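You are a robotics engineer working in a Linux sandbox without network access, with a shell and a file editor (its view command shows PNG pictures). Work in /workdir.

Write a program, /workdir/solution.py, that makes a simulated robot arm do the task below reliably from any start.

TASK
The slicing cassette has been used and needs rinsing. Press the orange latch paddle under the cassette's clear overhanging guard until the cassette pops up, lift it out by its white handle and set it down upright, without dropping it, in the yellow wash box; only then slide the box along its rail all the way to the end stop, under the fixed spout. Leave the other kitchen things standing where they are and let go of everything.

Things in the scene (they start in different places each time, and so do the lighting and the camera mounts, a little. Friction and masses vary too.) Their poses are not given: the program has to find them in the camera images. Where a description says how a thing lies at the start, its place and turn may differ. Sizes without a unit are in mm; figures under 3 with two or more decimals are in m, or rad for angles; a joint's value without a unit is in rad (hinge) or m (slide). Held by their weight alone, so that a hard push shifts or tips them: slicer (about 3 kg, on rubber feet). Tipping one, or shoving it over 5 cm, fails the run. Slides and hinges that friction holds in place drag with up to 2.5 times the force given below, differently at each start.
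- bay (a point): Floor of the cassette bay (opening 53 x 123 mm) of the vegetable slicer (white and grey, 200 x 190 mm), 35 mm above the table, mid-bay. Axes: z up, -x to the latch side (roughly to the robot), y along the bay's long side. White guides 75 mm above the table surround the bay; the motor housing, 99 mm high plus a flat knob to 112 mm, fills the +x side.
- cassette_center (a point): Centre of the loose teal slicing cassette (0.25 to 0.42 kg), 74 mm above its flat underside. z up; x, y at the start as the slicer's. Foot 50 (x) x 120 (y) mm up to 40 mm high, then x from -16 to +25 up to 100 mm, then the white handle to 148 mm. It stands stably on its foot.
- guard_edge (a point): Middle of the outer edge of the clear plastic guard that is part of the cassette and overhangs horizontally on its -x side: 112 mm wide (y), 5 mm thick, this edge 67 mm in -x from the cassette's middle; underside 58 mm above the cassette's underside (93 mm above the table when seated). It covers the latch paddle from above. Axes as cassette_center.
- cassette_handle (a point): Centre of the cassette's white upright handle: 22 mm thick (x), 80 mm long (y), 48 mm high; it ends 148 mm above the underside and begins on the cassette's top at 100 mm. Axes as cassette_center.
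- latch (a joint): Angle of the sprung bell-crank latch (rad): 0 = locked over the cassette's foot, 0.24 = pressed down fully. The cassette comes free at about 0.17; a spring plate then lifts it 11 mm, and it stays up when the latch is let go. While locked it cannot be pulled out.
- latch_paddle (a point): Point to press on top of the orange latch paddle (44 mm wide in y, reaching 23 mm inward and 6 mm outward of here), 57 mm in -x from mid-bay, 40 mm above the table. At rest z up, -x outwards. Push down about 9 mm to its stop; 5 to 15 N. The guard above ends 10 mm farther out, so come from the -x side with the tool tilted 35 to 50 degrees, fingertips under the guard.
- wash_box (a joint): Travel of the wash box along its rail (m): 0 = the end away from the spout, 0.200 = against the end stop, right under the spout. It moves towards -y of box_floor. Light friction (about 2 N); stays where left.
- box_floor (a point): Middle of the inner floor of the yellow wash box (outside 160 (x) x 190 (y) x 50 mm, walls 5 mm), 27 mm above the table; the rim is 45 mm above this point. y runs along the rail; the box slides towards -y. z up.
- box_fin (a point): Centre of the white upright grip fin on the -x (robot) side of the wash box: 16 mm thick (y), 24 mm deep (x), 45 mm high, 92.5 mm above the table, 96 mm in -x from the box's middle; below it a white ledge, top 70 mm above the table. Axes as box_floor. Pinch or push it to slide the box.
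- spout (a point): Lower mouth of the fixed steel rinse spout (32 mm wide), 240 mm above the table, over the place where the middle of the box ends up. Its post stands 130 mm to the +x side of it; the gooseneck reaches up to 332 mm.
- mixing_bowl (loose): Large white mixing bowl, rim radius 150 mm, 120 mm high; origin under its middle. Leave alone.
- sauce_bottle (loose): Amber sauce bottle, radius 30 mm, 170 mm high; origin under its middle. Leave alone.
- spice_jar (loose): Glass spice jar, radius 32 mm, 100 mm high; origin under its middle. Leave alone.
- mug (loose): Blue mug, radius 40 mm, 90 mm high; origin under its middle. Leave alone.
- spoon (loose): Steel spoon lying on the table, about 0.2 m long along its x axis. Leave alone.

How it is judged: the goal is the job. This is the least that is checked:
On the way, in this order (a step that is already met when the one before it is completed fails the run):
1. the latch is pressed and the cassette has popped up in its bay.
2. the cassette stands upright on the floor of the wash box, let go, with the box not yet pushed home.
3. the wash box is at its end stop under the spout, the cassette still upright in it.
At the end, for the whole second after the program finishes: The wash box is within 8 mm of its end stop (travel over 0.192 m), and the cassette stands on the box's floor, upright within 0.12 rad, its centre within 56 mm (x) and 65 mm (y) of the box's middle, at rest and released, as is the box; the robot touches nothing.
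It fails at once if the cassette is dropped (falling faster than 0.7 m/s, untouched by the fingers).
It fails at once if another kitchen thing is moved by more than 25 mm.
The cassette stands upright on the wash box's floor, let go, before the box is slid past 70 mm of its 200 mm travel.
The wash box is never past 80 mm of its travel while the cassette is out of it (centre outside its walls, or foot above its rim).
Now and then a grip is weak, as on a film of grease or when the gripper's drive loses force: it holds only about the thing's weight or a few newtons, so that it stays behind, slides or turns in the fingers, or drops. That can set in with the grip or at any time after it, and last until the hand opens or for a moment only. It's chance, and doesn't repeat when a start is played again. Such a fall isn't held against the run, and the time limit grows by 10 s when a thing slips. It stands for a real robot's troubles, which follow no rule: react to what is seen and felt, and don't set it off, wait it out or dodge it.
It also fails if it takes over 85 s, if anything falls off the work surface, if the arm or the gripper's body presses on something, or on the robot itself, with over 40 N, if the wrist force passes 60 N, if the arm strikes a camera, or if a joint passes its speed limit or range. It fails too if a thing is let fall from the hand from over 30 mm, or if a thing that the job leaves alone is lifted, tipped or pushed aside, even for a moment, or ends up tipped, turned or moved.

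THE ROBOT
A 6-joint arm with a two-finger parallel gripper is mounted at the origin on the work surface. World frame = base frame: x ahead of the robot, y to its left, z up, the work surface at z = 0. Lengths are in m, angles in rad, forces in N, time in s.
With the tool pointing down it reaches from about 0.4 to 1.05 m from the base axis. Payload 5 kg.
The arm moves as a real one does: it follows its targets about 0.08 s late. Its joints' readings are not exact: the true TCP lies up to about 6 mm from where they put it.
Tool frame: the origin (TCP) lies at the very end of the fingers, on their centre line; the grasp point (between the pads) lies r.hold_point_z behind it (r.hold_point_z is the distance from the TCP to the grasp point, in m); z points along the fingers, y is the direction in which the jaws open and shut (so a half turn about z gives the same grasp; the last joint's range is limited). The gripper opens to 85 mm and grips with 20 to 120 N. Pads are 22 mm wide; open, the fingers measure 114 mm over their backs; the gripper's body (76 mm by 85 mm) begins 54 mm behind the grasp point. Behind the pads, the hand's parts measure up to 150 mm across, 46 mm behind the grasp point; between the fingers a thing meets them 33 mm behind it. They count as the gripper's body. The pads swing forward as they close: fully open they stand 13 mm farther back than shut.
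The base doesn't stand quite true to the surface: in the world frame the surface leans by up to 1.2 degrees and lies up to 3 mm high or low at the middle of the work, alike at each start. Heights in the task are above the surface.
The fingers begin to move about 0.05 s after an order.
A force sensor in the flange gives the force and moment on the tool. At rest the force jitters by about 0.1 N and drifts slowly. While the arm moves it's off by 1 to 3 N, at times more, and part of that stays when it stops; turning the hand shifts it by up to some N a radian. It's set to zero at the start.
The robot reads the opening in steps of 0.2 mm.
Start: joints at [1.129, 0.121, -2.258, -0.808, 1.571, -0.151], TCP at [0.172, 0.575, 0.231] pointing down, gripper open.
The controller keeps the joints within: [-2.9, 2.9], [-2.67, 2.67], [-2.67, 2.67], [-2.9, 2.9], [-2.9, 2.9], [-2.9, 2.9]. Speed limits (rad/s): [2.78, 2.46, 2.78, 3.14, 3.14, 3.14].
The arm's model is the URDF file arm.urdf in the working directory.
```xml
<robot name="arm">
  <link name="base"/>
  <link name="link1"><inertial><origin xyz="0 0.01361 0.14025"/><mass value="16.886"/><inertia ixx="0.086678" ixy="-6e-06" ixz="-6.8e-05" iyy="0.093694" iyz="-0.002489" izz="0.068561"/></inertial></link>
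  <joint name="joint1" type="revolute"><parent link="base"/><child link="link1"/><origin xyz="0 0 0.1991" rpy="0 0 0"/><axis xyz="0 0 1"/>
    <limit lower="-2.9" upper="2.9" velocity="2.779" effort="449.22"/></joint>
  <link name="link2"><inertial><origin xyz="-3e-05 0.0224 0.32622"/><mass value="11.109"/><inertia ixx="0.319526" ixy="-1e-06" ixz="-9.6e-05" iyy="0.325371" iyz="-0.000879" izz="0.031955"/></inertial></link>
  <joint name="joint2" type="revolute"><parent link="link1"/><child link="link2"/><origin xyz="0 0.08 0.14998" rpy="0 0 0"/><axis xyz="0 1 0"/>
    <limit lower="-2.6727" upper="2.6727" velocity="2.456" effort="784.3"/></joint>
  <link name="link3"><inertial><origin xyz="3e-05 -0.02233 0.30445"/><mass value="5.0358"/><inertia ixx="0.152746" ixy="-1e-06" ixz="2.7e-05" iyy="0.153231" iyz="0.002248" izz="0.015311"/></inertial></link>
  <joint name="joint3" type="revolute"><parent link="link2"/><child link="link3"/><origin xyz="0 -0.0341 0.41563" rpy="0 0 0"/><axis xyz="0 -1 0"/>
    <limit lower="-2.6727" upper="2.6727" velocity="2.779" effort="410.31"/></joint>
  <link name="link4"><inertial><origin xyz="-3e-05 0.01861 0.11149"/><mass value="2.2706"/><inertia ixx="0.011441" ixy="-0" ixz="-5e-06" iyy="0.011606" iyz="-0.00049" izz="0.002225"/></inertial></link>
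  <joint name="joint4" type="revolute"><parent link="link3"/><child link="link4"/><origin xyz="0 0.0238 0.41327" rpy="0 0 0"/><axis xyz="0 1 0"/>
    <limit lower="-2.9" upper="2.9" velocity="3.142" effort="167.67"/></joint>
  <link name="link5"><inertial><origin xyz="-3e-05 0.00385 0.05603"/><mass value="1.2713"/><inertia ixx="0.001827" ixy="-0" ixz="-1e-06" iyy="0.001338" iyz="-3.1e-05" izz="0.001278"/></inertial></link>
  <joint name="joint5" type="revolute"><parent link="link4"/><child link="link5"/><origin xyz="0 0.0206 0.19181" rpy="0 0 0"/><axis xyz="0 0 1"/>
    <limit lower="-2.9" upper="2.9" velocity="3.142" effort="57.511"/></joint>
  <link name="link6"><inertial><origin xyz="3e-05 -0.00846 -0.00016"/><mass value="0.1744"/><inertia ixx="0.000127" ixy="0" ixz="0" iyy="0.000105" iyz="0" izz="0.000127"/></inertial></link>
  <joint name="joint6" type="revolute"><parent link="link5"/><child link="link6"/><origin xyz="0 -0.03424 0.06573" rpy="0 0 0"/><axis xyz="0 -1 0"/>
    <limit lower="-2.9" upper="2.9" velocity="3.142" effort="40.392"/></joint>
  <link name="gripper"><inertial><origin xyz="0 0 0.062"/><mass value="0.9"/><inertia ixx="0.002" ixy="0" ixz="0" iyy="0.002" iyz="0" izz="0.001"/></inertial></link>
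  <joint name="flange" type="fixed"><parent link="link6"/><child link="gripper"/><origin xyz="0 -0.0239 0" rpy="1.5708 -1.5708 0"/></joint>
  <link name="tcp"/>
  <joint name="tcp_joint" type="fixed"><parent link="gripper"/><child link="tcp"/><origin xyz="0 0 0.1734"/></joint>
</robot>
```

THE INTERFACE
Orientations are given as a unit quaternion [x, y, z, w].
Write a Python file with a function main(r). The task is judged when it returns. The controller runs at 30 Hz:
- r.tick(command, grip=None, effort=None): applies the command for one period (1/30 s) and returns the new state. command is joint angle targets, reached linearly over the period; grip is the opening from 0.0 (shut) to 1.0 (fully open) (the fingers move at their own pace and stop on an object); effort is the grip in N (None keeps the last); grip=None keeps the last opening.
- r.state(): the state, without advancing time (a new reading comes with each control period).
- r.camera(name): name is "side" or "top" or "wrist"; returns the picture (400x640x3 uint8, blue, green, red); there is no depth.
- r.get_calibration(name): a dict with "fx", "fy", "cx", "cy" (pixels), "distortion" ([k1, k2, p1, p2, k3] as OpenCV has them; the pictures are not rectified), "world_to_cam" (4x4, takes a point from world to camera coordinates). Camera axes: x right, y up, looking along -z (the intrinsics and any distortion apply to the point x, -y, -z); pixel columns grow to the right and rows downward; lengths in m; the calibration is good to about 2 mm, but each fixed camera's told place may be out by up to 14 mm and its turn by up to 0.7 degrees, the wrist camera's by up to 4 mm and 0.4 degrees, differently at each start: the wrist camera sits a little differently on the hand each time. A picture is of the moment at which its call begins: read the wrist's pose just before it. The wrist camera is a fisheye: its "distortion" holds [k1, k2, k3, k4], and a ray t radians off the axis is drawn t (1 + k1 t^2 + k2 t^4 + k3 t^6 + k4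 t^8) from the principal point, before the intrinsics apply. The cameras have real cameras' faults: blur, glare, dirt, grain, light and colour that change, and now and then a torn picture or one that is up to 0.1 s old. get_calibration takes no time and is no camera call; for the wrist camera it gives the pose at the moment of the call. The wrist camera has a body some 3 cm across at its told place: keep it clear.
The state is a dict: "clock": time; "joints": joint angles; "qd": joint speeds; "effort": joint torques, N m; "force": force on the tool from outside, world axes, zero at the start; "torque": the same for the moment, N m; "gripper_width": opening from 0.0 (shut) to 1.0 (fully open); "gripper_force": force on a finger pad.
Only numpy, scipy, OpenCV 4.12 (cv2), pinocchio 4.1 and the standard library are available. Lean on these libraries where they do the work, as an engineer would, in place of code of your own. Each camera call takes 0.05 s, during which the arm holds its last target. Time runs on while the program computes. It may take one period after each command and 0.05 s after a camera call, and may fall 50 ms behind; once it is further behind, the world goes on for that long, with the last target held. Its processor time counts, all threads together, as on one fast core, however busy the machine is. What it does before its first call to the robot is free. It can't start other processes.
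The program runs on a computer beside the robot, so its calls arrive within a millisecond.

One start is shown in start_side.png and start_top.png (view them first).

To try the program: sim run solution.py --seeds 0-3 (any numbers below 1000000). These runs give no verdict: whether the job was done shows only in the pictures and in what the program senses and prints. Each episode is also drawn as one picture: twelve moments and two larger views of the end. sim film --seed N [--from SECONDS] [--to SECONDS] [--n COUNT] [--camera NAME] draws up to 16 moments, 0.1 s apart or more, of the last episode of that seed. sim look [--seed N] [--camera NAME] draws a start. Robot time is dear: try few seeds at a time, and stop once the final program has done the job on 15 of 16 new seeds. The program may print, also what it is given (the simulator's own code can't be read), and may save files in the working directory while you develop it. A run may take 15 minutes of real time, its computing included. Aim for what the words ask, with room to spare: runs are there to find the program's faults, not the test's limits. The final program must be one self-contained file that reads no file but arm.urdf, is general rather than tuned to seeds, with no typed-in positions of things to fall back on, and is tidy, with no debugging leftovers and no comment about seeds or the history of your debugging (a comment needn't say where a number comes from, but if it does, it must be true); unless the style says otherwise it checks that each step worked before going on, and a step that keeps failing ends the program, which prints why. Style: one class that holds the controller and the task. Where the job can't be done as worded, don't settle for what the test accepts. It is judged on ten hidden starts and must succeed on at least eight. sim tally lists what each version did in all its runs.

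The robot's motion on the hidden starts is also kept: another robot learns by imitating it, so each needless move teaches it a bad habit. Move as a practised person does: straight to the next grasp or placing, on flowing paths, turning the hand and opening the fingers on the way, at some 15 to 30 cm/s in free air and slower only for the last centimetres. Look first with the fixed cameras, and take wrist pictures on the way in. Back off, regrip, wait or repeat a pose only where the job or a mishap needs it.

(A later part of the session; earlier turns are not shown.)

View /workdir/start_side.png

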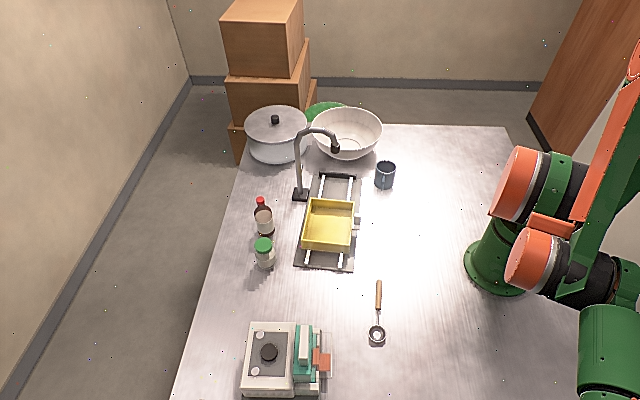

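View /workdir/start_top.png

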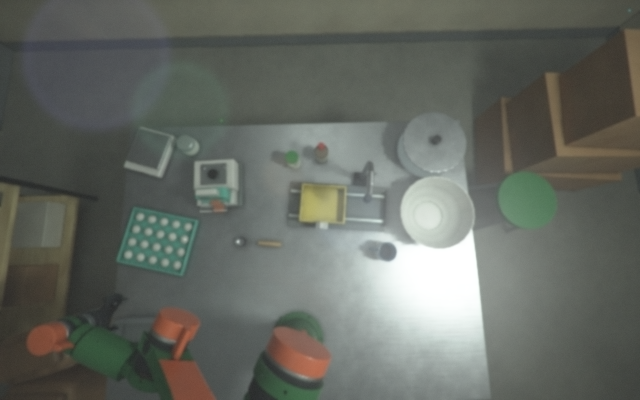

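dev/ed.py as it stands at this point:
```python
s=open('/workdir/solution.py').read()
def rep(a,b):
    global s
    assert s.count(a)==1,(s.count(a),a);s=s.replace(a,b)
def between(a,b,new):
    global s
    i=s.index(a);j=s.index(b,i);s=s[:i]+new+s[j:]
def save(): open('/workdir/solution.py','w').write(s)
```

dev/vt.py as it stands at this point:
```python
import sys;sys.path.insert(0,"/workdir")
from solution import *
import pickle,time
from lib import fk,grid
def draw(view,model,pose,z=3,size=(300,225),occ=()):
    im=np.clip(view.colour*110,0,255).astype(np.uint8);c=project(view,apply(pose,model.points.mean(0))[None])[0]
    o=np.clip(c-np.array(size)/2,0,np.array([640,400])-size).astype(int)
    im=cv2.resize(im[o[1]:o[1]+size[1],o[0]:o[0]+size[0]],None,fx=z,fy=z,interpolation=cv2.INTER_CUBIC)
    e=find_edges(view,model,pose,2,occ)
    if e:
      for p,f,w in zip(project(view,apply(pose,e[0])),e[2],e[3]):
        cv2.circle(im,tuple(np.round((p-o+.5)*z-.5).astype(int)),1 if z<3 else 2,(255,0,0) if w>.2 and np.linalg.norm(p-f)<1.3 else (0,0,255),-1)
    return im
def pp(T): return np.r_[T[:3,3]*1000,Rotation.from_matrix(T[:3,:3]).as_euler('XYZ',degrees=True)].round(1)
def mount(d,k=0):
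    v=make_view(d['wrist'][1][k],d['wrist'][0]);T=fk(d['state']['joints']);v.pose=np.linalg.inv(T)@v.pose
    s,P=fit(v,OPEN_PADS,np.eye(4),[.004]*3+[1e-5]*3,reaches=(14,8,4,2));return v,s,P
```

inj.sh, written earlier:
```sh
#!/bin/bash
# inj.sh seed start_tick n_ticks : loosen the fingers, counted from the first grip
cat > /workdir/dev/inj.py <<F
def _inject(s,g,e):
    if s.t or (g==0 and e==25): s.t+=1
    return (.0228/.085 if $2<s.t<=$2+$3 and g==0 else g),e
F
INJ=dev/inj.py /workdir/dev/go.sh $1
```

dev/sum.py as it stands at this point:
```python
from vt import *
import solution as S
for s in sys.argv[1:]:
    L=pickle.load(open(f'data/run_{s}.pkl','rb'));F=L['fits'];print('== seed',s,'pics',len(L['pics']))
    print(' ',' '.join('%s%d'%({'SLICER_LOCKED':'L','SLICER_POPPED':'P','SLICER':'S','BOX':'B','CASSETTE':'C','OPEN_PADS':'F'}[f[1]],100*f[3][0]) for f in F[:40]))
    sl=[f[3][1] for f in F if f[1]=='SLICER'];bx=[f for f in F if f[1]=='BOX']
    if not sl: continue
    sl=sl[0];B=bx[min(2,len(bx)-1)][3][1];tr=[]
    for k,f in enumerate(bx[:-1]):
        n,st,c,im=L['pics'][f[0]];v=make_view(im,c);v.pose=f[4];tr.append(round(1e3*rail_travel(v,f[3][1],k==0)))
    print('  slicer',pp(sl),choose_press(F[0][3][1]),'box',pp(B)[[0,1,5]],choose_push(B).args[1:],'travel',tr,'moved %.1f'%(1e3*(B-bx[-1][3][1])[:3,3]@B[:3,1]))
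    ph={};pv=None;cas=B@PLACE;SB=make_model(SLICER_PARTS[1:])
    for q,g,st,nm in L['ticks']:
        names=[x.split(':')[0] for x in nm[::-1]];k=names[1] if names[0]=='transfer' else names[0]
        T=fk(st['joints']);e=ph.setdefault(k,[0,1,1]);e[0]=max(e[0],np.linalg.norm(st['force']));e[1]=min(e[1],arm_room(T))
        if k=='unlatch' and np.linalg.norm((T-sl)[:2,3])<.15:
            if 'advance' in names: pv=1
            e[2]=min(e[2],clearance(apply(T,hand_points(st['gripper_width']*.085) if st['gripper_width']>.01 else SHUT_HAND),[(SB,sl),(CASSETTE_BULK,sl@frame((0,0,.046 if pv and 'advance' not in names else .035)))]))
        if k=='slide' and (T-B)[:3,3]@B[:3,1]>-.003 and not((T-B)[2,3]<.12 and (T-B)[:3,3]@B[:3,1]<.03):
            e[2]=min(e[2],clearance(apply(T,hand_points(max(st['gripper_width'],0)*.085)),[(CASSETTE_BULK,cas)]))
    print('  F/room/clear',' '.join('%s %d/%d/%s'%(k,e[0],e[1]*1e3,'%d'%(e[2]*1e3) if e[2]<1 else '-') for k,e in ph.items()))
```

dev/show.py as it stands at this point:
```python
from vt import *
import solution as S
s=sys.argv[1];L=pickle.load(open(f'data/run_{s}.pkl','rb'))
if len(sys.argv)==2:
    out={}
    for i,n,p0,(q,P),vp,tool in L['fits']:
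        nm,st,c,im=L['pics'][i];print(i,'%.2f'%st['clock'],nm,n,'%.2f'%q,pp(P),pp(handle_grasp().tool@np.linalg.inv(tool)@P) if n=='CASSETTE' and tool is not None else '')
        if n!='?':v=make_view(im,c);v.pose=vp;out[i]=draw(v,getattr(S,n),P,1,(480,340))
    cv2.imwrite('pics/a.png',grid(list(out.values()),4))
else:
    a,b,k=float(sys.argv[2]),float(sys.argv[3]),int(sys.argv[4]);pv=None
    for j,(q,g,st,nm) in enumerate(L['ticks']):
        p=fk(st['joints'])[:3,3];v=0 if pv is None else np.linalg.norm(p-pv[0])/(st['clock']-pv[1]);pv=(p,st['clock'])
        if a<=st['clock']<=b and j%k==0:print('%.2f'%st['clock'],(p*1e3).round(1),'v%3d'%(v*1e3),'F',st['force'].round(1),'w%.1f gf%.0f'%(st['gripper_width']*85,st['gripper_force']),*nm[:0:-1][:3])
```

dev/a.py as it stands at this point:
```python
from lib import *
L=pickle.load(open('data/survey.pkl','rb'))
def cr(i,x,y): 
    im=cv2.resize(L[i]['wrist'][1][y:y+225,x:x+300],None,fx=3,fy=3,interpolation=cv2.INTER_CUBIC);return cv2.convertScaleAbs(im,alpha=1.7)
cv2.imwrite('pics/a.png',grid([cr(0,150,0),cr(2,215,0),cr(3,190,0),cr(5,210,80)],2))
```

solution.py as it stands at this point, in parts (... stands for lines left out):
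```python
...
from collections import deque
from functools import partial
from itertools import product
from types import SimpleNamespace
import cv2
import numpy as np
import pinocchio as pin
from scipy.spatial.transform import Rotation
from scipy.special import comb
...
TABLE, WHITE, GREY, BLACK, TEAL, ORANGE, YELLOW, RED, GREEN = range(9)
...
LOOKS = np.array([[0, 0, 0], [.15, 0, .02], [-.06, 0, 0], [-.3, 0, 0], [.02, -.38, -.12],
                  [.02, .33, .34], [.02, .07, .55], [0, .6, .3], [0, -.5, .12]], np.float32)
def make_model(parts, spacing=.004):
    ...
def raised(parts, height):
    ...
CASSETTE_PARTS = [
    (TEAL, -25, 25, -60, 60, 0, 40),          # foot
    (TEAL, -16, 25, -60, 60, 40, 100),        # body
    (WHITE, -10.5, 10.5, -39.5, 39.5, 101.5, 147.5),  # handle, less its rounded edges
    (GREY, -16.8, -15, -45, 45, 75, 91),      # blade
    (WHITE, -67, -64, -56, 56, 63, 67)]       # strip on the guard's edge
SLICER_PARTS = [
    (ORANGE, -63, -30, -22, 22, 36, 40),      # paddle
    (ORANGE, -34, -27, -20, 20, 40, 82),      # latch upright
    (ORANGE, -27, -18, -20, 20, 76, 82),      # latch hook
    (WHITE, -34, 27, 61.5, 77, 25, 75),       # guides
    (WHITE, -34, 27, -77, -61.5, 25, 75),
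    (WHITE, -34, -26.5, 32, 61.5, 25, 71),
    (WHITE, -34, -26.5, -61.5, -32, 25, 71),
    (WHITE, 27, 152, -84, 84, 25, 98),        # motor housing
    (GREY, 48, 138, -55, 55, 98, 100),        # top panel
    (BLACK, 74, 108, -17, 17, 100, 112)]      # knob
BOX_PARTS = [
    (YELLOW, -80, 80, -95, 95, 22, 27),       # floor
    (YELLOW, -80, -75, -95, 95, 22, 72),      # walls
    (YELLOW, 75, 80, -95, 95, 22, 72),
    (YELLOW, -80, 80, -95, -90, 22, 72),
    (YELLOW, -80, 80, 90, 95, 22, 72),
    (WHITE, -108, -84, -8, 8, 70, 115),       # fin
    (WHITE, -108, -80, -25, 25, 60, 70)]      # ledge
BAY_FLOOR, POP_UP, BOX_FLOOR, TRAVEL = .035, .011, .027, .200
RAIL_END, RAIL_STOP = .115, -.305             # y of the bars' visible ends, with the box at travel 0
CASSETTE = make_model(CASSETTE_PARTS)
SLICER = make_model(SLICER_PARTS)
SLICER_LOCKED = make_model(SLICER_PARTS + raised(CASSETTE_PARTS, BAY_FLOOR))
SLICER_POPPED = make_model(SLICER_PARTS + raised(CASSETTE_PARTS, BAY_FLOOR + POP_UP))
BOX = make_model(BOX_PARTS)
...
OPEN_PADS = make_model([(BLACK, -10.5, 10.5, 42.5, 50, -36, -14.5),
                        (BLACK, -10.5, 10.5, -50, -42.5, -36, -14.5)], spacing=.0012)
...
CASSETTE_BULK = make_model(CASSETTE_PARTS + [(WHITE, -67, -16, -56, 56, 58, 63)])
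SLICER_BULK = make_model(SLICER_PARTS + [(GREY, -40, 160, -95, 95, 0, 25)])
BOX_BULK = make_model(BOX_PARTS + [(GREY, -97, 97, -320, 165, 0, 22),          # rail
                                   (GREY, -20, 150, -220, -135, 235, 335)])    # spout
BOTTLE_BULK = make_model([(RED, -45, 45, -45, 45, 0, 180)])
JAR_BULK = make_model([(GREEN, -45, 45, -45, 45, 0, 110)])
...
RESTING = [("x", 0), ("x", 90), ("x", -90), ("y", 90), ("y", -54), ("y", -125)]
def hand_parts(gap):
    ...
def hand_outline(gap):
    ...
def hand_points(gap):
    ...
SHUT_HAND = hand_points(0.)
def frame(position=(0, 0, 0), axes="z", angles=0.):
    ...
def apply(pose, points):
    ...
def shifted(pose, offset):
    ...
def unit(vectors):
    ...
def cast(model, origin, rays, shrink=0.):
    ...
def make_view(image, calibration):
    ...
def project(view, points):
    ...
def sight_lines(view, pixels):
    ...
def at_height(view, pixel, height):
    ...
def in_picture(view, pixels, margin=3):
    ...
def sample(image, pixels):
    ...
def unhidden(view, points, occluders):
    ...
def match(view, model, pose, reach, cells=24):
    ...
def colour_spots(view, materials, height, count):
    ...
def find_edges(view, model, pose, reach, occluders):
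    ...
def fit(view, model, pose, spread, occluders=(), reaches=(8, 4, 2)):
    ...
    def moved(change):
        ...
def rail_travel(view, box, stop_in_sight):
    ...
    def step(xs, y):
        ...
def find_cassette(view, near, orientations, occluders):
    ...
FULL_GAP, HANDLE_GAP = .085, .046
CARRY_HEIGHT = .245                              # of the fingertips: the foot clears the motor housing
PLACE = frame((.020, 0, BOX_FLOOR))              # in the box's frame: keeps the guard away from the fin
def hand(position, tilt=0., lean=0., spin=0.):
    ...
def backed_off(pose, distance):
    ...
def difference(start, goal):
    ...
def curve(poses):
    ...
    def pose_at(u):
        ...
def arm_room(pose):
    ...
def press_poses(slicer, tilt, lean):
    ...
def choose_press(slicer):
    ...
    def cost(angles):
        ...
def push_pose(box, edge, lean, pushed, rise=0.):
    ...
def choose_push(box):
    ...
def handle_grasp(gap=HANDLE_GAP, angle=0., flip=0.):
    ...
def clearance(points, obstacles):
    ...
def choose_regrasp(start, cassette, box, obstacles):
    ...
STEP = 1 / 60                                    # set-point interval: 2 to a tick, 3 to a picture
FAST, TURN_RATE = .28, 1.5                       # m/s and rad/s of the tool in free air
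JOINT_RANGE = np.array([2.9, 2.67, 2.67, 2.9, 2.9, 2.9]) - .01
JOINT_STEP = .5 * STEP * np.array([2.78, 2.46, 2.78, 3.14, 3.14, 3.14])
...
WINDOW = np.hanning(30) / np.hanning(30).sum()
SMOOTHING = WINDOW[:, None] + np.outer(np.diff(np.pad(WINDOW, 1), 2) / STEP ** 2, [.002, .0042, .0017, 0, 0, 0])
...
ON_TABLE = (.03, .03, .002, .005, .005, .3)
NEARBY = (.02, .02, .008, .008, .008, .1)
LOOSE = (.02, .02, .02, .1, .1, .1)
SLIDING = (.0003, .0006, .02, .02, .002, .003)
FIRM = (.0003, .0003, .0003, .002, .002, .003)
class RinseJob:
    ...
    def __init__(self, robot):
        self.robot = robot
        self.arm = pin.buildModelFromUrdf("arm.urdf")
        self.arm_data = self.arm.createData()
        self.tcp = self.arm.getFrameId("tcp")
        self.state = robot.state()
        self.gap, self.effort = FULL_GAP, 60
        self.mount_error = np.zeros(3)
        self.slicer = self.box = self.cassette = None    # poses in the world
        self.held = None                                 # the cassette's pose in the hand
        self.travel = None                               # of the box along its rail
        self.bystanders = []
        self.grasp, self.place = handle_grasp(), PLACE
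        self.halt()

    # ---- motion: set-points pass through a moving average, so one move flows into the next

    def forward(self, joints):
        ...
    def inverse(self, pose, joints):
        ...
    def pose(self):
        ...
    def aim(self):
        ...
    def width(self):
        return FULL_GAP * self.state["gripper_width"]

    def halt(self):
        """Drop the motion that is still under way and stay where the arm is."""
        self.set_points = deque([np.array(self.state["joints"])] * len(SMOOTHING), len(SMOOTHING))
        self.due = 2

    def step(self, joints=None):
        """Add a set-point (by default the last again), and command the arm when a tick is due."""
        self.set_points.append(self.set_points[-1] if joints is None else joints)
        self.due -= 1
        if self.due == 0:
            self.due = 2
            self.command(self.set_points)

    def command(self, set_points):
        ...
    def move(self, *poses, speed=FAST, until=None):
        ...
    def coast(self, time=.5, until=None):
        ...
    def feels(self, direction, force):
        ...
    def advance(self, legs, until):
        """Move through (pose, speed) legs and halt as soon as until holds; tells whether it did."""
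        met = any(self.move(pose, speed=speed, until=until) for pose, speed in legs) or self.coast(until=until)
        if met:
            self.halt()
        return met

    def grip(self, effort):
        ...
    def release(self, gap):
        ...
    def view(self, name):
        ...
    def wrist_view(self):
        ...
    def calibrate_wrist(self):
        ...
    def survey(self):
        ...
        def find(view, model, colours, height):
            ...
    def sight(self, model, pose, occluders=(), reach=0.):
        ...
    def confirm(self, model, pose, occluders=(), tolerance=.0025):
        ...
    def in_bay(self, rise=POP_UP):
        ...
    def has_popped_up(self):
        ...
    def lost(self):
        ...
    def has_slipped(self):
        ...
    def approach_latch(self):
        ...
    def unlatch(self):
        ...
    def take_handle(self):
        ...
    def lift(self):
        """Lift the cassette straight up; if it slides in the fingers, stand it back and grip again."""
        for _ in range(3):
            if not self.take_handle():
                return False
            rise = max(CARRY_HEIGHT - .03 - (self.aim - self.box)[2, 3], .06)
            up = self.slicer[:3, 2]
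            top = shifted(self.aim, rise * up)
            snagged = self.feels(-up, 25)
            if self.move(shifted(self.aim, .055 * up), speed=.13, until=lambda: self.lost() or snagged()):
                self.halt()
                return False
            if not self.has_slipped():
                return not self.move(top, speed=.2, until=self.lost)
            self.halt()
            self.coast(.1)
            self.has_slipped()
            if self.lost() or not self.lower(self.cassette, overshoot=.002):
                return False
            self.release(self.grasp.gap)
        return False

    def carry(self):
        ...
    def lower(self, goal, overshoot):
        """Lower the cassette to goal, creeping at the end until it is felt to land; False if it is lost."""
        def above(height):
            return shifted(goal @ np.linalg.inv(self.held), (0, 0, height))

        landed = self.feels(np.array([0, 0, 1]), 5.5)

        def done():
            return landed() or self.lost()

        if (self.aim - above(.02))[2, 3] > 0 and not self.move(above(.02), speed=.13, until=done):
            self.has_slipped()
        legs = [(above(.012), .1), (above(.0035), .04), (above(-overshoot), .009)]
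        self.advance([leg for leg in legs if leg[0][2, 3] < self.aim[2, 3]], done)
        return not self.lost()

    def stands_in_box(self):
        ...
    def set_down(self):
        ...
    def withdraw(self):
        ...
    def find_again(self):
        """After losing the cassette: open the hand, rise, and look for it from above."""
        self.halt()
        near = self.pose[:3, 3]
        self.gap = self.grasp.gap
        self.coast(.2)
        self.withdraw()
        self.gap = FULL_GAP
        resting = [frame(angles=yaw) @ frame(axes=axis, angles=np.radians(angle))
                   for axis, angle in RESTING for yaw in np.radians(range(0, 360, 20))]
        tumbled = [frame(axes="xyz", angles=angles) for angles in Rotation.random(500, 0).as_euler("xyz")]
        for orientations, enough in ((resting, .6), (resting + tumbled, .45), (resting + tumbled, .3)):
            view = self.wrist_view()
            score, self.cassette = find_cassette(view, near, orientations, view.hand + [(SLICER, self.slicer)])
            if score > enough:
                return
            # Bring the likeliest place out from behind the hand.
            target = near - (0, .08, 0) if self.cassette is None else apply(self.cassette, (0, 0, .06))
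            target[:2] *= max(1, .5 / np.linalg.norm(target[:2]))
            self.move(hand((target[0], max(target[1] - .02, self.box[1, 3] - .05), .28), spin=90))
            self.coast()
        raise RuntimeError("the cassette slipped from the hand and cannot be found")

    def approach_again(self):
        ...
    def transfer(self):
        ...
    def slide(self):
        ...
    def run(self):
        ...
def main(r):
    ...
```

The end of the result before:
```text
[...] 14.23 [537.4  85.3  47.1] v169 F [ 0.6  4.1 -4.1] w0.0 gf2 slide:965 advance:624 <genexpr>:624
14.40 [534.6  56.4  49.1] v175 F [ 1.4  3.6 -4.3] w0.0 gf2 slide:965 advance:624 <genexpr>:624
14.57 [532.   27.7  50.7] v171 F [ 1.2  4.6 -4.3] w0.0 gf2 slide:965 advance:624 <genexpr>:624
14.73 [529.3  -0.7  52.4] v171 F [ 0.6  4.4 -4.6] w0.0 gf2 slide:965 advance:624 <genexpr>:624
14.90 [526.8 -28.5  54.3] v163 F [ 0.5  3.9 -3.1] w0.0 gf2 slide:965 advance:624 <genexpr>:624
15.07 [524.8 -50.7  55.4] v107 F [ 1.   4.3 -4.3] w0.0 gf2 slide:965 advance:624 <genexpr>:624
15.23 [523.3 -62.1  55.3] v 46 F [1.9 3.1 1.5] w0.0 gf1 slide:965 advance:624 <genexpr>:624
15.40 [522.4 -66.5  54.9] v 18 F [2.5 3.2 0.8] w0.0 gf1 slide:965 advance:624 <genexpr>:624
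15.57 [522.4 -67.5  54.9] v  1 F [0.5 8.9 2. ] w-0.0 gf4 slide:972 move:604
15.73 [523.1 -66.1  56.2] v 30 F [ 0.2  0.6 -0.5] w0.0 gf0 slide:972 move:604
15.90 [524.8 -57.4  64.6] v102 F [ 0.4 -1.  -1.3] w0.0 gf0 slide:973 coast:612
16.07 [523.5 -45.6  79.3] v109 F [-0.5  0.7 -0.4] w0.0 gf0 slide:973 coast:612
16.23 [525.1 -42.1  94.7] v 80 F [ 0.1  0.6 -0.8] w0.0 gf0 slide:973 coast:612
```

```bash
cd /workdir/dev; python3 - <<'E'
from ed import *
rep('''        """Drop the motion that is still under way and stay where the arm is."""''','''        """Stop a slow move at once."""''')
rep("    def step(self",'''    def brake(self):
        """Stop a fast move softly, and come to rest where the arm is now."""
        self.step(np.array(self.state["joints"]))
        self.coast()

    def step(self''')
rep("""            snagged = self.feels(-up, 25)
            if self.move(shifted(self.aim, .055 * up), speed=.13, until=lambda: self.lost() or snagged()):
                self.halt()
                return False
""","""            if self.move(shifted(self.aim, .05 * up), speed=.12, until=self.feels(-up, 25)):
                self.halt()
                return False
""")
rep("""            self.halt()
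            self.coast(.1)
""","""            self.brake()
""")
rep("""        self.halt()
        near = self.pose[:3, 3]
        self.gap = self.grasp.gap
        self.coast(.2)
""","""        near = self.pose[:3, 3]
        self.gap = self.grasp.gap
        self.brake()
""")
rep("(above(.012), .1), (above(.0035), .04), (above(-overshoot), .009)","(above(.013), .1), (above(.0045), .04), (above(-overshoot), .01)")
save()
E
cd ..; sed -i "s/and not((T-B)\[2,3\]<.12 and (T-B)\[:3,3\]@B\[:3,1\]<.03)/and 'advance' not in names and not((T-B)[2,3]<.12 and (T-choose_push(B)(0))[:3,3]@B[:3,1]<0)/" dev/sum.py;  dev/inj.sh 1 50 8; python3 dev/show.py 1 | tail -n +10 | awk '{ if ($5>0.6 || $4!="CASSETTE") print }'; python3 dev/show.py 1 8 30 10
```

```text
seed 1: ran (21.63 s, 0.22 s of it while the program computed)
  peaks (forces smoothed over 0.04 s; joint_speed as a share of its limit): {'wrist_N': 29.4, 'joint_speed': 0.59}
  printed:
    The cassette is not in the hand; looking for it.
    Done: the cassette stands in the wash box, under the spout.
seed 1 drawn, picture: /workdir/pics/film_23_1.png
6 6.10 wrist SLICER_POPPED 0.81 [635.  250.7  -6.4  -0.3   0.2  21.5] 
7 7.45 wrist CASSETTE 0.90 [635.  250.9  55.8  -0.3   0.3  21.5] [ 0.1  0.  -0.   0.   0.  -0. ]
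8 10.13 wrist CASSETTE 0.96 [531.1  89.   -5.1  -0.3  -0.3  34.5] [  -6.6   62.6 -180.7   -0.2    0.1   34.5]
8 10.13 wrist CASSETTE 0.96 [530.7  89.1  -5.4  -0.4  -0.1  34.5] [  -7.    62.7 -181.    -0.3    0.3   34.5]
8 10.13 wrist CASSETTE 0.95 [531.4  89.   -4.4  -0.3  -0.4  34.5] [  -6.3   62.6 -180.    -0.2   -0.    34.4]
8 10.13 wrist CASSETTE 0.96 [530.8  89.2  -5.3  -0.3  -0.1  34.5] [  -6.8   62.8 -180.9   -0.2    0.2   34.5]
9 11.63 wrist CASSETTE 0.96 [532.4  88.2  -4.3  -0.6  -0.5  34.7] [  2.7  -3.1 -51.1  -0.7  -0.5   0.2]
10 13.18 wrist CASSETTE 0.98 [532.7  88.3  12.3  -0.6  -0.5  34.7] [ 0.  0. -0.  0.  0.  0.]
11 14.40 wrist BOX 0.94 [ 509.9 -125.3   -5.3   -0.1   -0.     1.9] 
12 14.65 wrist CASSETTE 0.77 [ 535.7 -118.1   86.6   -0.2   -0.4    2.7] [ 0. -0.  0.  0.  0. -0.]
13 15.77 wrist BOX 0.90 [ 510.2 -124.9   -4.7   -0.1   -0.     2.2] 
14 20.28 wrist BOX 1.00 [ 517.3 -315.7   -3.9   -0.1   -0.1    2.3] 
8.10 [584.4 196.5 235.5] v289 F [ 1.1  3.9 -2.4] w21.6 gf27 transfer:933 carry:835 move:609
8.43 [548.1 110.5 233. ] v281 F [ 2.5  3.5 -0.2] w22.5 gf0 transfer:933 carry:835 move:609
8.77 [534.1  18.5 225.9] v279 F [2.7 2.5 0. ] w12.0 gf0 transfer:938 find_again:891 brake:582
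9.10 [534.2   0.9 224. ] v210 F [ 1.4  0.8 -0.4] w46.0 gf0 transfer:938 find_again:891 brake:582
9.43 [535.2  30.  228.7] v 31 F [ 2.1  2.3 -0.2] w46.0 gf0 transfer:938 find_again:892 withdraw:883
9.77 [534.3  27.4 254.8] v131 F [1.5 2.2 0.6] w46.0 gf0 transfer:938 find_again:892 withdraw:885
10.10 [535.8  26.9 283.9] v  9 F [1.7 1.5 0.4] w46.0 gf0 transfer:938 find_again:892 withdraw:885
10.70 [533.9  40.3 275.9] v108 F [1.8 1.3 1. ] w51.4 gf0 transfer:941 approach_again:923 move:609
11.03 [532.5  79.2 236.7] v200 F [1.8 4.1 1.5] w46.0 gf0 transfer:941 approach_again:923 move:609
11.37 [531.7  90.  174.4] v146 F [3.3 5.4 0.9] w46.0 gf0 transfer:941 approach_again:924 coast:617
11.75 [530.7  90.1 158.2] v 34 F [2.7 5.3 0.1] w46.0 gf0 transfer:933 lift:810 take_handle:799
12.08 [532.1  89.9 140.3] v110 F [ 2.9  5.1 -0.6] w46.0 gf0 transfer:933 lift:810 take_handle:799
12.42 [531.8  89.5 107.4] v 64 F [2.3 4.8 0.9] w46.0 gf0 transfer:933 lift:810 take_handle:803
12.75 [531.8  89.4 104.7] v 14 F [ 1.8  4.8 -2.5] w21.6 gf30 transfer:933 lift:815 move:609
13.08 [532.5  89.5 112.3] v 55 F [ 2.5  5.8 -3.8] w21.6 gf30 transfer:933 lift:815 move:609
13.47 [530.9  89.7 157.7] v161 F [ 2.5  4.2 -3.2] w21.6 gf30 transfer:933 carry:835 move:609
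13.80 [529.6  78.4 216.5] v200 F [ 3.2  5.  -2.8] w21.6 gf30 transfer:933 carry:835 move:609
14.13 [531.1  -4.8 232.7] v290 F [ 2.8  3.2 -2.7] w21.6 gf30 transfer:933 carry:836 move:609
14.52 [ 531.6 -100.8  207.6] v178 F [ 0.5  2.5 -3.2] w21.6 gf30 transfer:933 set_down:867 lower:851
14.90 [ 532.2 -123.5  157.9] v129 F [ 1.7  1.5 -3.1] w21.6 gf30 transfer:933 set_down:867 lower:854
15.23 [ 530.8 -124.2  136.5] v 21 F [ 1.4  2.  -3.6] w21.6 gf30 transfer:933 set_down:867 lower:854
15.57 [ 530.4 -124.5  131.9] v 14 F [ 1.4  1.7 -3.3] w21.6 gf30 transfer:933 set_down:867 lower:854
15.95 [ 530.9 -124.8  134.3] v 41 F [ 1.6  1.2 -0.4] w46.0 gf0 slide:958 move:609
16.28 [ 523.6 -123.3  176.6] v195 F [ 2.3  2.1 -0.6] w46.0 gf0 slide:960 move:609
16.62 [455.7 -95.4 191.7] v278 F [ 2.4  0.1 -0.9] w44.5 gf0 slide:962 move:609
16.95 [414.5 -80.8 141.1] v174 F [ 0.9 -0.5 -1.8] w0.0 gf0 slide:962 move:609
17.28 [411.1 -91.7 101.3] v 94 F [ 2.  -0.1 -3.4] w0.0 gf0 slide:964 move:609
17.62 [ 414.5 -136.5  101.4] v171 F [ 0.2  5.1 -4.2] w0.0 gf2 slide:967 advance:629 <genexpr>:629
17.95 [ 416.6 -193.8  103.2] v169 F [ 2.5  4.5 -4.4] w0.0 gf2 slide:967 advance:629 <genexpr>:629
18.28 [ 418.5 -249.9  106.2] v166 F [ 1.8  4.7 -3.2] w0.0 gf2 slide:967 advance:629 <genexpr>:629
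18.62 [ 419.9 -288.6  107.6] v 57 F [2.8 3.5 1.6] w0.0 gf3 slide:967 advance:629 <genexpr>:629
18.95 [ 420.1 -295.7  107.5] v  2 F [ 4.2 15.7  6.7] w0.0 gf9 slide:967 advance:629 <genexpr>:629
19.28 [ 420.1 -295.6  107.7] v  1 F [ 4.3 13.4  1.5] w0.0 gf7 slide:967 advance:629 <genexpr>:629
19.62 [ 420.1 -295.3  108.3] v 12 F [ 1.4  0.3 -3.2] w0.0 gf0 slide:974 move:609
19.95 [ 418.3 -275.4  128.9] v131 F [ 1.6  0.2 -3.6] w0.0 gf0 slide:975 coast:617
20.28 [ 419.6 -271.6  149.2] v  7 F [ 1.3 -0.3 -3. ] w0.0 gf0 slide:977 confirm:713 sight:704
```

```bash
cd /workdir; cat > dev/rec.py <<'E'
from vt import *
out=[]
for s in sys.argv[1:]:
    L=pickle.load(open(f'data/run_{s}.pkl','rb'));by={}
    for f in L['fits']:
        if f[1]=='CASSETTE':by.setdefault(f[0],[]).append(f)
    for i,fs in by.items():
        if len(fs)>10:
            f=max(fs[1::2],key=lambda f:f[3][0]);n,st,c,im=L['pics'][i];v=make_view(im,c);v.pose=f[4];print(s,i,'%.1f'%st['clock'],round(f[3][0],2),round(match(v,CASSETTE,f[3][1],.002)[0],2),pp(f[3][1]))
            im=draw(v,CASSETTE,f[3][1],2,(300,250));cv2.putText(im,f'{s}:{i}',(5,25),0,.8,(0,255,255),2);out.append(im)
cv2.imwrite('pics/a.png',grid(out,3))
E
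dev/inj.sh 2 37 8; dev/inj.sh 3 53 8; dev/inj.sh 5 30 8; dev/inj.sh 4 50 8; python3 dev/rec.py 2 3 5 4
```

View /workdir/pics/a.png

```text
seed 2: ran (30.25 s, 0.27 s of it while the program computed)
  peaks (forces smoothed over 0.04 s; joint_speed as a share of its limit): {'wrist_N': 33.38, 'joint_speed': 0.61}
  printed:
    The cassette is not in the hand; looking for it.
    Done: the cassette stands in the wash box, under the spout.
seed 2 drawn, picture: /workdir/pics/film_24_2.png
seed 3: ran (11.97 s, 0.18 s of it while the program computed)
  peaks (forces smoothed over 0.04 s; joint_speed as a share of its limit): {'wrist_N': 22.45, 'joint_speed': 0.57}
  printed:
    The cassette is not in the hand; looking for it.
    Stopped: the cassette lies where the hand cannot take its handle.
seed 3 drawn, picture: /workdir/pics/film_25_3.png
seed 5: ran (14.39 s, 0.17 s of it while the program computed)
  peaks (forces smoothed over 0.04 s; joint_speed as a share of its limit): {'wrist_N': 15.31, 'joint_speed': 0.71}
  printed:
    The cassette is not in the hand; looking for it.
    Stopped: the move leaves the joints' range.
seed 5 drawn, picture: /workdir/pics/film_26_5.png
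seed 4: ran (14.89 s, 1.41 s of it while the program computed)
  peaks (forces smoothed over 0.04 s; joint_speed as a share of its limit): {'wrist_N': 24.09, 'joint_speed': 0.59}
  printed:
    The cassette is not in the hand; looking for it.
    Stopped: the cassette lies where the hand cannot take its handle.
seed 4 drawn, picture: /workdir/pics/film_27_4.png
2 8 9.4 0.96 0.84 [508.6 169.   12.   53.2 -12.   80.7]
3 8 10.0 0.82 0.91 [532.7  56.7  65.9 -92.7  16.9   0.6]
5 8 9.3 0.83 0.84 [ 623.2  280.8   88.1  -32.4   53.  -141.6]
4 12 10.5 0.54 0.63 [677.3 -26.8  81.7 -88.6   2.1 177.2]
4 13 11.3 0.58 0.7 [675.4  15.5 102.1 173.4  -5.9 175.8]
4 14 12.4 0.52 0.72 [ 650.4   18.6 -125.9   -0.9   44.8 -176.5]
```

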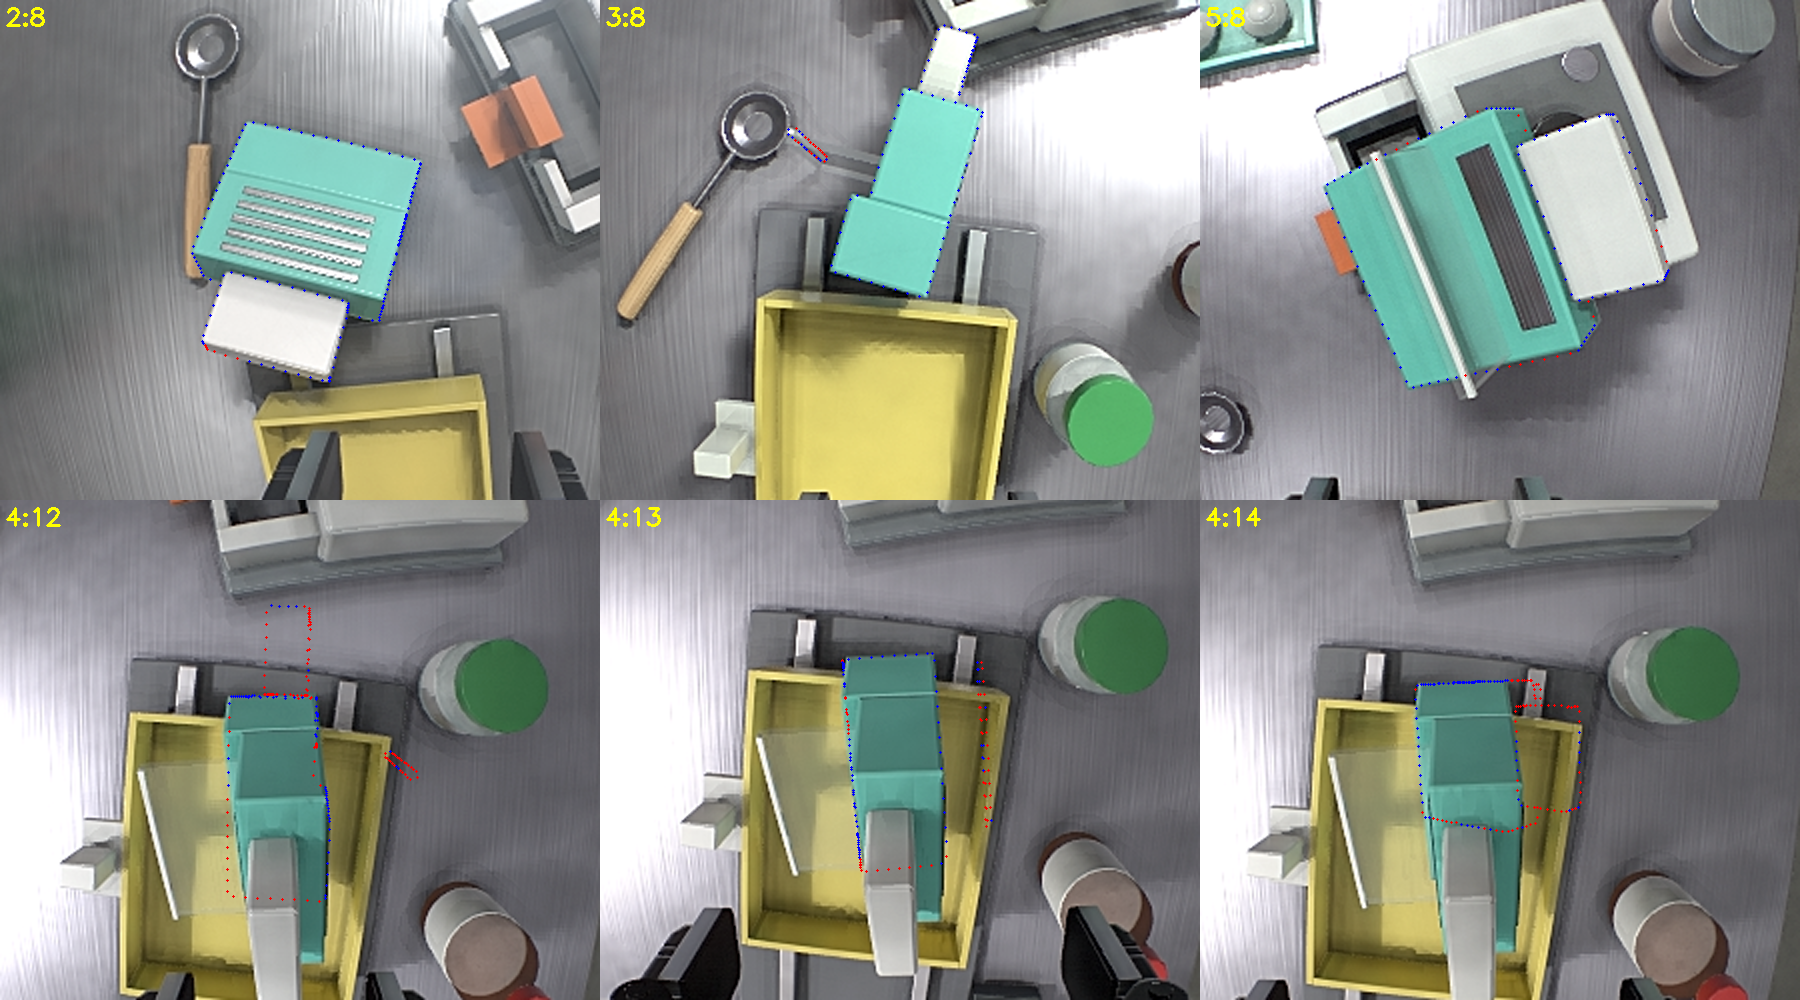

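```bash
cd /workdir; for s in 1 2 3 4 5; do cp data/run_$s.pkl data/drop_$s.pkl; done; python3 dev/sum.py 2 3 4 5; python3 dev/show.py 5 9 30 6; cat > dev/t8.py <<'E'
from vt import *
import solution as S
def load(s):
    L=pickle.load(open(f'data/drop_{s}.pkl','rb'));F=L['fits'];by={}
    for f in F:
        if f[1]=='CASSETTE':by.setdefault(f[0],[]).append(f)
    sl=[f[3][1] for f in F if f[1]=='SLICER_POPPED'][1];box=shifted(F[1][3][1],(sl-F[0][3][1])[:3,3]);n,st,c,im=L['pics'][0];v0=make_view(im,c)
    by_=[(m,frame(colour_spots(v0,(col,),lid,1)[0]*(1,1,0))) for m,col,lid in((BOTTLE_BULK,RED,.16),(JAR_BULK,GREEN,.095))];V=[]
    for i,fs in by.items():
        if len(fs)>10:
            f=max(fs[1::2],key=lambda f:f[3][0]);n,st,c,im=L['pics'][i];v=make_view(im,c);v.pose=f[4];v.tool=f[5];v.hand=[(hand_outline(st['gripper_width']*.085),f[5])];V.append((v,f[3][1]))
    return L,sl,box,by_,V
if __name__=='__main__':
  for s in(3,5):
    L,sl,box,by_,V=load(s);v,C=V[0];print(s,pp(sl),pp(box),[pp(b[1])[:2] for b in by_],L['ticks'][-1][0])
    ob=[(SLICER_BULK,sl),(BOX_BULK,box)]+by_
    ch=choose_regrasp(v.tool,C,box,ob);print(ch and (pp(ch[0].tool),ch[0].gap,pp(ch[1])))
    for gap,a,fl in product((HANDLE_GAP,FULL_GAP),range(-75,76,15),(0,180)):
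        g=handle_grasp(gap,a,fl);T=C@g.tool;sn=np.degrees(np.arccos(-T[2,2]));P=apply(T,hand_points(gap))
        if sn<75:print(gap,a,fl,int(sn),'room',int(1e3*arm_room(T)),[int(1e3*clearance(P,[o])) for o in ob+[(CASSETTE_BULK,C)]],'put',[(int(1e3*arm_room(box@p@g.tool)),int(1e3*clearance(np.vstack([apply(shifted(box@p@g.tool,(0,0,h)),hand_points(gap)) for h in(0,.11)]),ob))) for p in(PLACE,frame((0,0,.027),'z',3.14),frame((0,0,.027),'z',1.57),frame((0,0,.027),'z',-1.57))])
E
python3 dev/t8.py
```

```text
== seed 2 pics 19
  L87 B97 F45 L72 L67 L66 S71 L41 P59 P78 C62 C73 C73 C72 C21 C31 C21 C28 C95 C96 C49 C94 C25 C27 C27 C44 C29 C63 C46 C56 C42 C65 C95 C96 C39 C55 C20 C28 C58 C63
  slicer [660.  211.1  -7.4  -0.2   0.   26.3] (35, 15) box [544.2 -89.8   5.8] ((-0.097, 0.008, 0.115), 25) travel [20, 13, 17] moved 177.4
  F/room/clear calibrate_wrist 0/160/- unlatch 31/26/6 lift 37/12/- carry 5/16/- find_again 3/126/- approach_again 1/12/- set_down 22/345/- withdraw 2/141/- slide 16/30/38
== seed 3 pics 9
  L88 B100 F54 L70 L81 L76 S69 L45 P72 P69 C82 C35 C52 C30 C44 C78 C81 C48 C57 C13 C28 C21 C50 C11 C17 C26 C26 C19 C36 C9 C13 C25 C27 C36 C54 C25 C36 C21 C28
  slicer [575.9 293.3  -6.8  -0.2  -0.   23.2] (40, 45) box [525.1 -50.2  -5.2] ((0, 0.095, 0.072), 0) travel [] moved 0.0
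  F/room/clear calibrate_wrist 0/160/- unlatch 23/26/11 lift 6/192/- carry 4/110/- find_again 2/105/- coast 1/137/-
== seed 4 pics 15
  L51 B78 F63 L92 L84 L85 S79 L44 P73 P79 C67 C67 C42 C49 B12 B31 B78 B80 C20 C29 C28 C45 C48 C48 C14 C40 C23 C36 C29 C34 C22 C31 C39 C38 C33 C53 C19 C27 C41 C48
  slicer [660.6 248.9  -5.4  -0.2  -0.2  10.3] (35, -40) box [657.3  -3.7  -6.2] ((-0.097, 0.008, 0.115), 0) travel [20, 59, 58, 14] moved 33.3
  F/room/clear calibrate_wrist 0/160/- unlatch 16/19/7 lift 7/245/- carry 19/223/- find_again 21/223/- coast 1/235/-
== seed 5 pics 9
  L85 B87 F53 L74 L80 L85 S76 L44 P62 P85 C77 C29 C45 C34 C63 C53 C82 C82 C82 C28 C28 C35 C44 C38 C52 C44 C33 C13 C17 C12 C20 C83 C83 C28 C30 C25 C24 C32 C53
  slicer [634.1 318.1  -5.4  -0.4   0.3  22.3] (35, 40) box [633.9 -28.9  -5.2] ((-0.097, 0.008, 0.115), 0) travel [] moved 0.0
  F/room/clear calibrate_wrist 0/160/- unlatch 19/23/8 lift 5/256/- carry 4/243/- find_again 4/232/- approach_again 13/258/- coast 16/351/-
9.03 [642.5 237.9 278.6] v 89 F [-1.2 -1.   0.2] w46.0 gf0 transfer:938 find_again:892 withdraw:885
9.23 [643.1 238.  284.4] v  2 F [-0.8 -0.9  0.2] w46.0 gf0 transfer:938 find_again:892 withdraw:885
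9.66 [642.9 238.8 278.8] v 16 F [-0.7 -1.3  0.6] w69.8 gf0 transfer:941 approach_again:923 move:609
9.86 [649.9 243.1 278.4] v 63 F [-0.  -0.2  0.2] w46.0 gf0 transfer:941 approach_again:923 move:609
10.06 [661.5 253.8 278. ] v 81 F [ 0.9  0.7 -0.2] w46.0 gf0 transfer:941 approach_again:923 move:609
10.26 [672.7 264.1 275.6] v 75 F [ 1.8  1.  -2.1] w46.0 gf0 transfer:941 approach_again:923 move:609
10.46 [684.1 273.8 273.5] v 75 F [ 2.9  3.4 -2.6] w46.0 gf0 transfer:941 approach_again:923 move:609
10.66 [695.4 283.4 270.4] v 75 F [ 4.8  2.8 -3.8] w46.0 gf0 transfer:941 approach_again:923 move:609
10.86 [706.5 292.5 267. ] v 73 F [ 6.2  2.4 -4.6] w46.0 gf0 transfer:941 approach_again:923 move:609
11.06 [715.2 301.1 261.5] v 60 F [ 7.9  1.6 -4.2] w46.0 gf0 transfer:941 approach_again:923 move:609
11.26 [721.8 306.6 256.6] v 40 F [ 7.1  1.4 -5.2] w46.0 gf0 transfer:941 approach_again:923 move:609
11.46 [725.8 309.7 252.6] v 26 F [ 7.5  0.  -4.6] w46.0 gf0 transfer:941 approach_again:923 move:609
11.66 [723.1 309.6 248.1] v 50 F [ 8.8  0.5 -5. ] w46.0 gf0 transfer:941 approach_again:923 move:609
11.86 [708.9 305.3 248.4] v 62 F [ 7.7 -1.1 -4.7] w46.0 gf0 transfer:941 approach_again:923 move:609
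12.06 [711.7 306.6 240.9] v 71 F [ 8.4 -0.1 -3.4] w46.0 gf0 transfer:941 approach_again:923 move:609
12.26 [711.1 306.7 220.7] v 91 F [ 9.7  0.3 -6.5] w46.0 gf0 transfer:941 approach_again:923 move:609
12.46 [700.2 303.2 269.2] v209 F [ 6.3 -1.3  1.9] w46.0 gf0 transfer:941 approach_again:923 move:609
12.66 [704.9 305.4 207.6] v356 F [ 10.9  -0.9 -12.7] w46.0 gf0 coast:617
12.86 [685.1 298.2 250.1] v233 F [ 8. -1.  0.] w46.0 gf0 coast:617
13.06 [688.5 300.2 216.4] v233 F [ 9.4 -0.2 -8. ] w46.0 gf0 coast:617
3 [576.8 293.5  -8.2  -0.4   0.1  22.6] [526.4 -56.   -7.4  -0.    0.   -5.2] [array([772.3,  79.2]), array([571.3, 335.3])] [-0.1357 -0.0947 -2.3191 -0.6537  1.5708 -1.7065]
None
0.046 30 0 62 room 293 [0, 73, 107, 0, 12] put [(112, 0), (80, 61), (-21, 64), (33, 64)]
0.046 30 180 62 room 51 [0, 73, 107, 0, 12] put [(112, 0), (80, 61), (233, 64), (-6, 64)]
0.046 45 0 47 room 288 [0, 79, 104, 0, 12] put [(144, 0), (94, 63), (-28, 64), (36, 65)]
0.046 45 180 47 room 92 [0, 79, 104, 0, 12] put [(144, 0), (94, 63), (327, 64), (-9, 65)]
0.046 60 0 32 room 233 [19, 81, 100, 5, 12] put [(95, 0), (118, 63), (-34, 64), (-26, 51)]
0.046 60 180 32 room 125 [19, 81, 100, 20, 12] put [(200, 0), (118, 63), (415, 64), (-26, 51)]
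0.046 75 0 17 room 185 [25, 83, 96, 47, 12] put [(29, 0), (113, 62), (-41, 64), (-109, 26)]
0.046 75 180 17 room 151 [25, 83, 96, 48, 12] put [(290, 0), (182, 62), (386, 64), (-109, 26)]
5 [635.  320.3  -6.5  -0.3   0.3  21.7] [638.9 -35.5  -6.6   0.   -0.   -5.2] [array([ 547.7, -812. ]), array([829.9,  34.5])] [0.3619 1.4909 0.3891 1.4125 1.3378 1.1429]
(array([  0.,  -0., 108., 180.,   0., -90.]), 0.046, array([20.,  0., 27., -0.,  0.,  0.]))
0.046 -45 0 68 room 294 [17, 160, 960, 106, 12] put [(229, 79), (212, 0), (-28, 65), (420, 61)]
0.046 -45 180 68 room 237 [17, 190, 987, 145, 12] put [(226, 79), (170, 0), (57, 65), (-36, 64)]
0.046 -30 0 63 room 285 [21, 193, 995, 142, 12] put [(215, 76), (191, 0), (-26, 64), (342, 64)]
0.046 -30 180 63 room 246 [21, 212, 1043, 194, 12] put [(215, 76), (191, 0), (133, 64), (-32, 64)]
0.046 -15 0 60 room 278 [17, 220, 1027, 175, 12] put [(206, 73), (183, 4), (-26, 64), (253, 64)]
0.046 -15 180 60 room 253 [17, 220, 1065, 220, 12] put [(206, 71), (183, 43), (138, 64), (-29, 64)]
0.046 0 0 59 room 272 [15, 216, 1060, 208, 10] put [(202, 70), (182, 38), (-27, 64), (182, 64)]
0.046 0 180 59 room 259 [15, 216, 1073, 239, 10] put [(202, 39), (182, 58), (182, 64), (-27, 64)]
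0.046 15 0 60 room 266 [17, 219, 1075, 238, 12] put [(203, 43), (186, 59), (-29, 64), (138, 64)]
0.046 15 180 60 room 265 [17, 219, 1075, 238, 12] put [(203, 4), (186, 59), (253, 64), (-25, 64)]
0.046 30 0 63 room 259 [18, 225, 1079, 240, 12] put [(204, 0), (195, 61), (-32, 64), (133, 64)]
0.046 30 180 63 room 271 [18, 225, 1079, 240, 12] put [(211, 0), (195, 61), (342, 64), (-25, 64)]
0.046 45 0 68 room 251 [17, 232, 1086, 246, 12] put [(172, 0), (210, 63), (-36, 64), (57, 65)]
0.046 45 180 68 room 279 [17, 232, 1086, 246, 12] put [(231, 0), (210, 63), (420, 61), (-28, 65)]
0.085 -75 0 15 room -31 [39, 200, 1014, 191, 2] put [(381, 22), (-115, 13), (276, 37), (327, 0)]
0.085 -75 180 15 room 219 [39, 200, 1014, 191, 2] put [(-44, 28), (-115, 19), (127, 43), (57, 0)]
0.085 -60 0 0 room -32 [42, 200, 1023, 194, 2] put [(406, 25), (-38, 33), (226, 44), (246, 0)]
0.085 -60 180 0 room 293 [42, 200, 1023, 194, 2] put [(-40, 53), (-38, 41), (195, 44), (129, 0)]
0.085 -45 0 14 room -33 [40, 201, 1030, 197, 2] put [(410, 53), (-28, 58), (207, 45), (208, 0)]
0.085 -45 180 14 room 353 [40, 201, 1030, 197, 2] put [(-36, 60), (47, 60), (207, 45), (173, 0)]
0.085 -30 0 29 room -36 [38, 202, 1036, 198, 2] put [(355, 60), (-26, 60), (194, 46), (190, 0)]
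0.085 -30 180 29 room 394 [38, 202, 1036, 198, 2] put [(-33, 60), (134, 60), (194, 46), (190, 0)]
0.085 -15 0 44 room -38 [36, 201, 1043, 199, 2] put [(271, 60), (-26, 60), (186, 46), (183, 5)]
0.085 -15 180 44 room 415 [36, 201, 1043, 199, 2] put [(-30, 60), (140, 60), (186, 46), (183, 43)]
0.085 0 0 59 room -41 [35, 200, 1048, 197, 2] put [(202, 60), (-27, 60), (182, 48), (182, 38)]
0.085 0 180 59 room 412 [35, 200, 1048, 197, 2] put [(-27, 60), (182, 60), (182, 38), (182, 48)]
0.085 15 0 74 room -45 [35, 199, 1049, 195, 2] put [(160, 60), (-29, 60), (182, 43), (186, 46)]
0.085 15 180 74 room 387 [35, 199, 1049, 195, 2] put [(-26, 60), (251, 60), (182, 5), (186, 46)]
```

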